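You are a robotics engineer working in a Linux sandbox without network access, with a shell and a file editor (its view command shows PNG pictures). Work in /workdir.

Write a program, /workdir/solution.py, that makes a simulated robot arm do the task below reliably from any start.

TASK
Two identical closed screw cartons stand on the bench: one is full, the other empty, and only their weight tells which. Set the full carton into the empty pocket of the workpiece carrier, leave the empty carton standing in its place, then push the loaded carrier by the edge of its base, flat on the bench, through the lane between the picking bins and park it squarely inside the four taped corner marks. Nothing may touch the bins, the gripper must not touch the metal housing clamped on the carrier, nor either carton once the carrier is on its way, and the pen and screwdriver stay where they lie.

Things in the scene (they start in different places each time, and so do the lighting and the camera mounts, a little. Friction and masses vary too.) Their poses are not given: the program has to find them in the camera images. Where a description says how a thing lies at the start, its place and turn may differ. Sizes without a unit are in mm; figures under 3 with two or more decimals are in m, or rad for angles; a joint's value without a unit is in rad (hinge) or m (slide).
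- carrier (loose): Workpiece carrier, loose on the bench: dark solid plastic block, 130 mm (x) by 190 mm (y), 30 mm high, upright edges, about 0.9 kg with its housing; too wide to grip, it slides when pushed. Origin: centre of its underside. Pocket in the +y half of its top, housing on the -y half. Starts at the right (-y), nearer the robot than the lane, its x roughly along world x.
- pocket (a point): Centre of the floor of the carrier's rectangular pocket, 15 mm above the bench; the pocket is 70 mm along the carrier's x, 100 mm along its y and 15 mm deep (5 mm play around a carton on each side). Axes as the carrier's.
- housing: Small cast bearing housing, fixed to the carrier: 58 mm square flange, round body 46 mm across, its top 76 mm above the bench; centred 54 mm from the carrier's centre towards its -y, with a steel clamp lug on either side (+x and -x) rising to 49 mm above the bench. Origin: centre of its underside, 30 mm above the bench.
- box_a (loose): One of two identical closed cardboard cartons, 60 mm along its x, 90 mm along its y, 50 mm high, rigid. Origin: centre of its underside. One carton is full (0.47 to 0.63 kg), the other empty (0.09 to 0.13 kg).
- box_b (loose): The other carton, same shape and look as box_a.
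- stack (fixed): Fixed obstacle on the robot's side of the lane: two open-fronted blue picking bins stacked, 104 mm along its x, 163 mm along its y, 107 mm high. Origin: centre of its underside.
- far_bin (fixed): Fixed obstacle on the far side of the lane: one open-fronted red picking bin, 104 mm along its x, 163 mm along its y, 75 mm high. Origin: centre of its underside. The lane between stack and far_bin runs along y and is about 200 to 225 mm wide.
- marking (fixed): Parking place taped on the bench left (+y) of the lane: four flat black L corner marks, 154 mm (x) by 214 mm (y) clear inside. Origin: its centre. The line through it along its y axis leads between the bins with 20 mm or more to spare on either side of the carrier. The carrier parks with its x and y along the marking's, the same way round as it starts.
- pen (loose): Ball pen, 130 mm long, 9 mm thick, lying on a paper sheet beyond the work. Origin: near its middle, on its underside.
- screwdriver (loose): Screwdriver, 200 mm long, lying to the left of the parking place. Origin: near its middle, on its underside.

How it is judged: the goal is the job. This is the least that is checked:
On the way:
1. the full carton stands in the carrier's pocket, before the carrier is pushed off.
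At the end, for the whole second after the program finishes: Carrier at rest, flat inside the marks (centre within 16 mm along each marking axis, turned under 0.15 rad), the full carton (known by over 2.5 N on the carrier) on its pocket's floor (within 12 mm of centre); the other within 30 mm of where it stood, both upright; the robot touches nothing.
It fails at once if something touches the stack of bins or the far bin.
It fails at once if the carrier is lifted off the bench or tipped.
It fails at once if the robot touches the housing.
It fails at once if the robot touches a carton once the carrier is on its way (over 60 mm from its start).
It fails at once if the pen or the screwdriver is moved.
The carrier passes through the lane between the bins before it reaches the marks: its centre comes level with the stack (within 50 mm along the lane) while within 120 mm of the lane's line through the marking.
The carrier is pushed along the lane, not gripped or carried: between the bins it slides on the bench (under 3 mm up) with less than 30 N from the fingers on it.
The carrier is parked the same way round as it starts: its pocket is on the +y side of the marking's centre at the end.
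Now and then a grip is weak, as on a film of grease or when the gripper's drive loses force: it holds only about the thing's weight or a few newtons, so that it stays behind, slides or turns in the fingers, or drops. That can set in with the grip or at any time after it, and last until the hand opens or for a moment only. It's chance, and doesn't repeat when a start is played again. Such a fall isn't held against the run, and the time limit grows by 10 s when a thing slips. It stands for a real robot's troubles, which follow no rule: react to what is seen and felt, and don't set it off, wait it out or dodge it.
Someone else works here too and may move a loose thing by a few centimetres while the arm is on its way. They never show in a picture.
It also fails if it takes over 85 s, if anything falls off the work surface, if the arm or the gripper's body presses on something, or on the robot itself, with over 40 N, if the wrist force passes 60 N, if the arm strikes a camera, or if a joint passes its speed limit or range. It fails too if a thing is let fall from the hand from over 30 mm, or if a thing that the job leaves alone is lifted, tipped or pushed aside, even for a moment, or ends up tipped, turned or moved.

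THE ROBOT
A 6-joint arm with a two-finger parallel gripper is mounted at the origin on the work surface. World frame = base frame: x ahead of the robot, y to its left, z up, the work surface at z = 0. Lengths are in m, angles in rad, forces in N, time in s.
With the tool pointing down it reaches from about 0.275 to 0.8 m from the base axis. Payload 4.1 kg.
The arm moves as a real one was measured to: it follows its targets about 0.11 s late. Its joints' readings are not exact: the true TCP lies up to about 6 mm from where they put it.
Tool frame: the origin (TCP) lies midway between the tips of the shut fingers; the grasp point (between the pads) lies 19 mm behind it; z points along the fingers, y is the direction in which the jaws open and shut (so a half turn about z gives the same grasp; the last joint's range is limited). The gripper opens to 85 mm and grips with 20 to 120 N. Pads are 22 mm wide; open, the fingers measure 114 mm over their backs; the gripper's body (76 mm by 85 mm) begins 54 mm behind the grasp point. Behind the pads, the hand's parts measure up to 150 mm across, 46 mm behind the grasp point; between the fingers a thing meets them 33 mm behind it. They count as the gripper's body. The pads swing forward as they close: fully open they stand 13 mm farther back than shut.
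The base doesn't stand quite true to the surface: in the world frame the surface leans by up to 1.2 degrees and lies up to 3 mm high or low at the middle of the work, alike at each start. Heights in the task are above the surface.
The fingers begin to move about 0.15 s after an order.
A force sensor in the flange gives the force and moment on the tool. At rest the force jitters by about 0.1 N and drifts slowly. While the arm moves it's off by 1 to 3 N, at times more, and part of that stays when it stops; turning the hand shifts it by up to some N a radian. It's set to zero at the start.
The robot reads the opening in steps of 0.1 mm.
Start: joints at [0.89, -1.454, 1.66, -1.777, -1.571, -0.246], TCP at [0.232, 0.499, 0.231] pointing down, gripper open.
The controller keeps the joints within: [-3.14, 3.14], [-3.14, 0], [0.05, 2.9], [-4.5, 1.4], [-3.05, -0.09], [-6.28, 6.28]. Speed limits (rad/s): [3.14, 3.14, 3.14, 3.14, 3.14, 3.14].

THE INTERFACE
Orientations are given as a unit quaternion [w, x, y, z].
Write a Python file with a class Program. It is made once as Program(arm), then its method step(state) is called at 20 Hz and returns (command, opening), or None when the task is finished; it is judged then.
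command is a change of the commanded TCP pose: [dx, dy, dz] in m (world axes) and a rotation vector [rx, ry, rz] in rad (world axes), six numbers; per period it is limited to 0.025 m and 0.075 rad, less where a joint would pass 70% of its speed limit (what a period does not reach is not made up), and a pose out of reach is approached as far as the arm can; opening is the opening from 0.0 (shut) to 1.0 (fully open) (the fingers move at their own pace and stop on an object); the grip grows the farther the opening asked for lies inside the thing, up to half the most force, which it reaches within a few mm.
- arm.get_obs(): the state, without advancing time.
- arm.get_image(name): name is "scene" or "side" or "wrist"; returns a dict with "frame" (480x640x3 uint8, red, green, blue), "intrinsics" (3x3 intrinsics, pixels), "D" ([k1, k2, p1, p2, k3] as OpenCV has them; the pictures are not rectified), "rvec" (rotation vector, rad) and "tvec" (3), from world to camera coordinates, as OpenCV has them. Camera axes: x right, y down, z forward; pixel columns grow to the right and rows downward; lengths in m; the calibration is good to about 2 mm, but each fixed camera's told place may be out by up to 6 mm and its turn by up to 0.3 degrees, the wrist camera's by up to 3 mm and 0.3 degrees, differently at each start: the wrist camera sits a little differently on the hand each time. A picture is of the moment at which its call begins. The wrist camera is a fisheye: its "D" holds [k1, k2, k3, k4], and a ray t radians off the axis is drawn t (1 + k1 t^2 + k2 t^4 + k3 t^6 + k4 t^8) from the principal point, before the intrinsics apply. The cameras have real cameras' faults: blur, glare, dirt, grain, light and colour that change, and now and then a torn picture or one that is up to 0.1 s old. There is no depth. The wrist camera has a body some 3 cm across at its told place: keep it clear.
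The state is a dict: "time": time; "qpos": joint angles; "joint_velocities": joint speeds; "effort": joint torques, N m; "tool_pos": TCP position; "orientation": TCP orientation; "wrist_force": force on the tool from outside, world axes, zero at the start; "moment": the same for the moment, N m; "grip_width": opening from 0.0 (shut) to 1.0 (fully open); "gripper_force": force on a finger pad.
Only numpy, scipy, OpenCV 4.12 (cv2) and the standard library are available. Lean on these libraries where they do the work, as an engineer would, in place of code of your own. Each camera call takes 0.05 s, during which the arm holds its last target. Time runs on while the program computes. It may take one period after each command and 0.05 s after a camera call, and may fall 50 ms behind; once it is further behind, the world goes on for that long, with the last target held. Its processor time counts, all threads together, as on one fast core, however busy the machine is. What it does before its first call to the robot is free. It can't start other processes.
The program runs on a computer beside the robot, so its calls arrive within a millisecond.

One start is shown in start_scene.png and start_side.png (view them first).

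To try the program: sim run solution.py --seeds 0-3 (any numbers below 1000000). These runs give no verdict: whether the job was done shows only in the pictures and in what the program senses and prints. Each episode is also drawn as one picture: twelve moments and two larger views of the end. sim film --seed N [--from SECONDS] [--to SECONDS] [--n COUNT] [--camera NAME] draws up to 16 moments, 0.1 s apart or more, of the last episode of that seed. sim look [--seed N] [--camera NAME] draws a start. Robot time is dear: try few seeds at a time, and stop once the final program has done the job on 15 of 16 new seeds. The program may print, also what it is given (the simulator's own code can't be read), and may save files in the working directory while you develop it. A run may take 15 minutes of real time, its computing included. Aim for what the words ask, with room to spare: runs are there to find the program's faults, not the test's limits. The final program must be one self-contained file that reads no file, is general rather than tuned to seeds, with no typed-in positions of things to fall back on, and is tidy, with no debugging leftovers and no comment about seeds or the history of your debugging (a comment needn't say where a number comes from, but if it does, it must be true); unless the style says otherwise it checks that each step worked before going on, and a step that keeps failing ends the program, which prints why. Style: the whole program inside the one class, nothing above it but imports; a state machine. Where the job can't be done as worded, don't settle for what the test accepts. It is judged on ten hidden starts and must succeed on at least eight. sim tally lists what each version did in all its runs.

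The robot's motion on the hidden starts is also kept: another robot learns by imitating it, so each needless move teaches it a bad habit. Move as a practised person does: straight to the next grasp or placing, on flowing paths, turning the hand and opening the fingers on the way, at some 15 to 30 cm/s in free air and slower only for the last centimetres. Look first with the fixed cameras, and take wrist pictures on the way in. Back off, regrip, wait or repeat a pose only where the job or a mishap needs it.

View /workdir/start_scene.png

View /workdir/start_side.png

```bash
cd /workdir; ls -la; sim --help; sim run --help; sim look --help; sim film --help; nproc; python3 -V; python3 -c "import scipy,numpy;print(scipy.__version__,numpy.__version__)"; pip list 2>/dev/null
```

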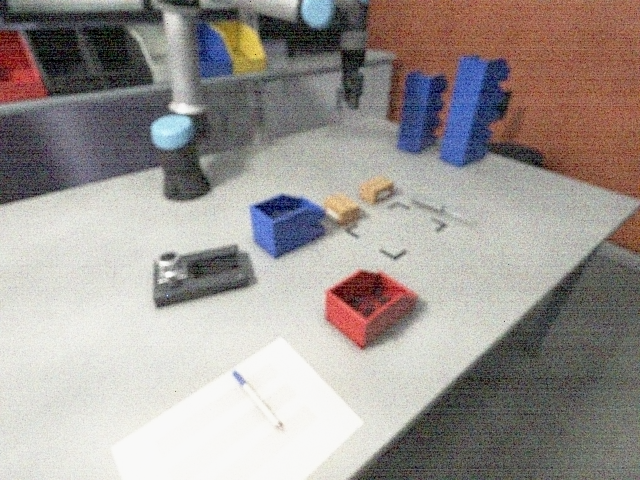

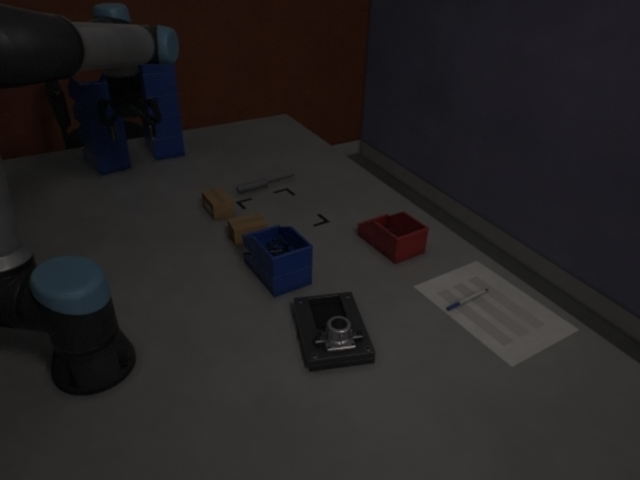

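```text
total 900
drwxr-xr-x  3 agent agent   4096 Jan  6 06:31 .
drwxr-xr-x 23 root  root    4096 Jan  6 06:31 ..
drwxr-xr-x  2 agent agent   4096 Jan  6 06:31 pics
-rw-r--r--  1 agent agent 640002 Jan  1  1970 start_scene.png
-rw-r--r--  1 agent agent 265491 Jan  1  1970 start_side.png
usage: sim [-h] {run,look,film,tally} ...

positional arguments:
  {run,look,film,tally}

options:
  -h, --help            show this help message and exit
usage: sim run [-h] [--seeds SEEDS] [--film] program

positional arguments:
  program

options:
  -h, --help     show this help message and exit
  --seeds SEEDS
  --film
usage: sim look [-h] [--seed SEED] [--camera CAMERA]

options:
  -h, --help       show this help message and exit
  --seed SEED
  --camera CAMERA
usage: sim film [-h] [--seed SEED] [--from START] [--to STOP] [--n N]
                [--camera CAMERA]

options:
  -h, --help       show this help message and exit
  --seed SEED
  --from START
  --to STOP
  --n N
  --camera CAMERA
4
Python 3.13.15
1.16.1 2.3.5
```

```bash
cd /workdir; ls pics; mkdir -p d; cat > grab.py <<'E'
import numpy as np, pickle, time, os
class Program:
    def __init__(s, arm):
        s.arm=arm
        d={n:arm.get_image(n) for n in ("scene","side","wrist")}
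        d['scene2']=arm.get_image('scene'); d['side2']=arm.get_image('side')
        d['obs']=arm.get_obs()
        k=len([f for f in os.listdir('/workdir/d') if f.startswith('g')])
        pickle.dump(d,open(f'/workdir/d/g{k:03d}.pkl','wb'))
        if k==0:
            print(d['obs'])
            for n in ("scene","side","wrist"): print(n,{a:b for a,b in d[n].items() if a!='frame'})
    def step(s,state): return None
E
time sim run grab.py --seeds 0-11; ls d pics; sim tally
```

```text
seed 0: ran (1.55 s)
  peaks (forces smoothed over 0.04 s; joint_speed as a share of its limit): {'wrist_N': 0.02, 'joint_speed': 0.0}
seed 1: ran (1.55 s)
  peaks (forces smoothed over 0.04 s; joint_speed as a share of its limit): {'wrist_N': 0.02, 'joint_speed': 0.0}
seed 2: ran (1.55 s)
  peaks (forces smoothed over 0.04 s; joint_speed as a share of its limit): {'wrist_N': 0.02, 'joint_speed': 0.0}
  printed:
    {'time': 0.25, 'qpos': array([ 0.889896, -1.453512,  1.660008, -1.777284, -1.570788, -0.246096]), 'joint_velocities': array([-3.28603722e-03,  1.86598255e-03, -1.94419888e-05, -6.20420193e-04,
            2.89514565e-03, -8.99925879e-04]), 'effort': array([ 7.43423291e-01, -2.85384853e+01, -2.25973744e+01, -2.44066231e+00,
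           -1.37349374e-02,  3.30258474e-02]), 'tool_pos': array([0.23165179, 0.49880976, 0.23130706]), 'orientation': array([-2.63237669e-06,  8.42980707e-01,  5.37943797e-01, -5.26672095e-06]), 'wrist_force': array([-0.03637347, -0.20967848,  0.03117938]), 'moment': array([-0.00595196, -0.00463348,  0.00022879]), 'gripper_force': 0.0, 'grip_width': 1.0003747072599531}
    scene {'intrinsics': array([[348.66666667,   0.        , 319.83333333],
           [  0.        , 348.66666667, 239.83333333],
           [  0.        ,   0.        ,   1.        ]]), 'D': array([0., 0., 0., 0., 0.]), 'rvec': array([ 2.07512592,  1.00287434, -0.48780355]), 'tvec': array([-0.41797136, -0.20421249,  1.13851408])}
    side {'intrinsics': array([[535.51,   0.  , 319.5 ],
           [  0.  , 535.51, 239.5 ],
           [  0.  ,   0.  ,   1.  ]]), 'D': array([0., 0., 0., 0., 0.]), 'rvec': array([ 2.11562595, -0.57790573,  0.34429979]), 'tvec': array([-0.43687696,  0.24626793,  1.01564134])}
    wrist {'intrinsics': array([[419.3,   0. , 319.5],
           [  0. , 419. , 239.5],
           [  0. ,   0. ,   1. ]]), 'D': array([-0.012,  0.   ,  0.   ,  0.   ]), 'rvec': array([-2.78161685,  0.61294785,  0.09152257]), 'tvec': array([0.0198177 , 0.48716769, 0.54139067])}
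seed 3: ran (1.55 s)
  peaks (forces smoothed over 0.04 s; joint_speed as a share of its limit): {'wrist_N': 0.02, 'joint_speed': 0.0}
seed 4: ran (1.55 s)
  peaks (forces smoothed over 0.04 s; joint_speed as a share of its limit): {'wrist_N': 0.02, 'joint_speed': 0.0}
seed 5: ran (1.55 s)
  peaks (forces smoothed over 0.04 s; joint_speed as a share of its limit): {'wrist_N': 0.02, 'joint_speed': 0.0}
seed 6: ran (1.55 s)
  peaks (forces smoothed over 0.04 s; joint_speed as a share of its limit): {'wrist_N': 0.02, 'joint_speed': 0.0}
seed 7: ran (1.55 s)
  peaks (forces smoothed over 0.04 s; joint_speed as a share of its limit): {'wrist_N': 0.02, 'joint_speed': 0.0}
seed 8: ran (1.55 s)
  peaks (forces smoothed over 0.04 s; joint_speed as a share of its limit): {'wrist_N': 0.02, 'joint_speed': 0.0}
seed 9: ran (1.55 s)
  peaks (forces smoothed over 0.04 s; joint_speed as a share of its limit): {'wrist_N': 0.02, 'joint_speed': 0.0}
seed 10: ran (1.55 s)
  peaks (forces smoothed over 0.04 s; joint_speed as a share of its limit): {'wrist_N': 0.02, 'joint_speed': 0.0}
seed 11: ran (1.55 s)
  peaks (forces smoothed over 0.04 s; joint_speed as a share of its limit): {'wrist_N': 0.02, 'joint_speed': 0.0}
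12 run
d:
g000.pkl
g001.pkl
g002.pkl
g003.pkl
g004.pkl
g005.pkl
g006.pkl
g007.pkl
g008.pkl
g009.pkl
g010.pkl
g011.pkl

pics:
version 1, grab.py: 12 runs, on seeds 0-11; peak wrist force 0 N, highest fall 0 mm, largest shift of a thing to be left alone 0 mm
The program as it stands hasn't run.

real	0m12.015s
user	0m0.019s
sys	0m0.008s
```

```bash
cd /workdir; cat > m.py <<'E'
import pickle,glob,cv2,numpy as np
np.set_printoptions(precision=3,suppress=True)
D=[pickle.load(open(f,'rb')) for f in sorted(glob.glob('d/g*.pkl'))]
for n in ('scene','side','wrist'):
    ims=[d[n]['frame'][:,:,::-1] for d in D]
    cv2.imwrite(f'pics/all_{n}.png',np.vstack([np.hstack(ims[i*3:i*3+3]) for i in range(4)]))
    for d in D:
        R=cv2.Rodrigues(d[n]['rvec'])[0]; print(n,-R.T@d[n]['tvec'],R[2],d[n]['intrinsics'][0,0],d[n]['D'])
from scipy.spatial.transform import Rotation as Ro
for d in D[:4]:
    o=d['obs'];Rt=Ro.from_quat(o['orientation'],scalar_first=True).as_matrix()
    R=cv2.Rodrigues(d['wrist']['rvec'])[0];c=-R.T@d['wrist']['tvec']
    print(Rt.T@(c-o['tool_pos']));print(Rt.T@R.T)
print(Rt)
E
python3 m.py
```

View /workdir/pics/all_scene.png

View /workdir/pics/all_side.png

View /workdir/pics/all_wrist.png

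```text
scene [ 1.056 -0.291  0.559] [-0.612  0.473 -0.634] 348.66666666666663 [0. 0. 0. 0. 0.]
scene [ 1.055 -0.306  0.561] [-0.605  0.486 -0.631] 348.66666666666663 [0. 0. 0. 0. 0.]
scene [ 1.04  -0.318  0.535] [-0.602  0.529 -0.598] 348.66666666666663 [0. 0. 0. 0. 0.]
scene [ 1.037 -0.297  0.573] [-0.596  0.49  -0.636] 348.66666666666663 [0. 0. 0. 0. 0.]
scene [ 1.053 -0.281  0.56 ] [-0.627  0.488 -0.607] 348.66666666666663 [0. 0. 0. 0. 0.]
scene [ 1.043 -0.309  0.559] [-0.596  0.51  -0.62 ] 348.66666666666663 [0. 0. 0. 0. 0.]
scene [ 1.038 -0.302  0.566] [-0.596  0.508 -0.623] 348.66666666666663 [0. 0. 0. 0. 0.]
scene [ 1.032 -0.314  0.534] [-0.6    0.513 -0.613] 348.66666666666663 [0. 0. 0. 0. 0.]
scene [ 1.071 -0.298  0.534] [-0.65   0.483 -0.586] 348.66666666666663 [0. 0. 0. 0. 0.]
scene [ 1.04  -0.292  0.557] [-0.58   0.505 -0.639] 348.66666666666663 [0. 0. 0. 0. 0.]
scene [ 1.045 -0.29   0.546] [-0.61   0.514 -0.603] 348.66666666666663 [0. 0. 0. 0. 0.]
scene [ 1.032 -0.28   0.558] [-0.613  0.475 -0.631] 348.66666666666663 [0. 0. 0. 0. 0.]
side [-0.011 -0.811  0.791] [ 0.445  0.694 -0.566] 535.51 [0. 0. 0. 0. 0.]
side [-0.027 -0.806  0.755] [ 0.449  0.707 -0.546] 535.51 [0. 0. 0. 0. 0.]
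side [-0.007 -0.815  0.769] [ 0.433  0.711 -0.555] 535.51 [0. 0. 0. 0. 0.]
side [-0.006 -0.829  0.755] [ 0.436  0.716 -0.545] 535.51 [0. 0. 0. 0. 0.]
side [ 0.008 -0.842  0.784] [ 0.403  0.723 -0.56 ] 535.51 [0. 0. 0. 0. 0.]
side [-0.024 -0.818  0.774] [ 0.442  0.715 -0.541] 535.51 [0. 0. 0. 0. 0.]
side [-0.007 -0.829  0.768] [ 0.43   0.722 -0.542] 535.51 [0. 0. 0. 0. 0.]
side [-0.025 -0.834  0.775] [ 0.423  0.716 -0.555] 535.51 [0. 0. 0. 0. 0.]
side [ 0.007 -0.828  0.794] [ 0.421  0.715 -0.558] 535.51 [0. 0. 0. 0. 0.]
side [ 0.01  -0.81   0.794] [ 0.425  0.709 -0.563] 535.51 [0. 0. 0. 0. 0.]
side [ 0.006 -0.813  0.778] [ 0.427  0.713 -0.557] 535.51 [0. 0. 0. 0. 0.]
side [-0.001 -0.831  0.797] [ 0.403  0.722 -0.563] 535.51 [0. 0. 0. 0. 0.]
wrist [0.244 0.575 0.374] [-0.123 -0.267 -0.956] 419.3 [-0.012  0.     0.     0.   ]
wrist [0.244 0.575 0.374] [-0.123 -0.267 -0.956] 419.3 [-0.012  0.     0.     0.   ]
wrist [0.244 0.575 0.374] [-0.123 -0.267 -0.956] 419.3 [-0.012  0.     0.     0.   ]
wrist [0.244 0.575 0.374] [-0.123 -0.267 -0.956] 419.3 [-0.012  0.     0.     0.   ]
wrist [0.244 0.575 0.374] [-0.123 -0.267 -0.956] 419.3 [-0.012  0.     0.     0.   ]
wrist [0.244 0.575 0.374] [-0.123 -0.267 -0.956] 419.3 [-0.012  0.     0.     0.   ]
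wrist [0.244 0.575 0.374] [-0.123 -0.267 -0.956] 419.3 [-0.012  0.     0.     0.   ]
wrist [0.244 0.575 0.374] [-0.123 -0.267 -0.956] 419.3 [-0.012  0.     0.     0.   ]
wrist [0.244 0.575 0.374] [-0.123 -0.267 -0.956] 419.3 [-0.012  0.     0.     0.   ]
wrist [0.244 0.575 0.374] [-0.123 -0.267 -0.956] 419.3 [-0.012  0.     0.     0.   ]
wrist [0.244 0.575 0.374] [-0.123 -0.267 -0.956] 419.3 [-0.012  0.     0.     0.   ]
wrist [0.244 0.575 0.374] [-0.123 -0.267 -0.956] 419.3 [-0.012  0.     0.     0.   ]
[ 0.075 -0.021 -0.143]
[[ 0.001 -0.956 -0.294]
 [ 1.     0.001  0.001]
 [-0.001 -0.294  0.956]]
[ 0.075 -0.021 -0.143]
[[ 0.001 -0.956 -0.294]
 [ 1.     0.001  0.001]
 [-0.001 -0.294  0.956]]
[ 0.075 -0.021 -0.143]
[[ 0.001 -0.956 -0.294]
 [ 1.     0.001  0.001]
 [-0.    -0.294  0.956]]
[ 0.075 -0.021 -0.143]
[[ 0.001 -0.956 -0.294]
 [ 1.     0.001  0.001]
 [-0.    -0.294  0.956]]
[[ 0.421  0.907  0.   ]
 [ 0.907 -0.421  0.   ]
 [ 0.     0.    -1.   ]]
```

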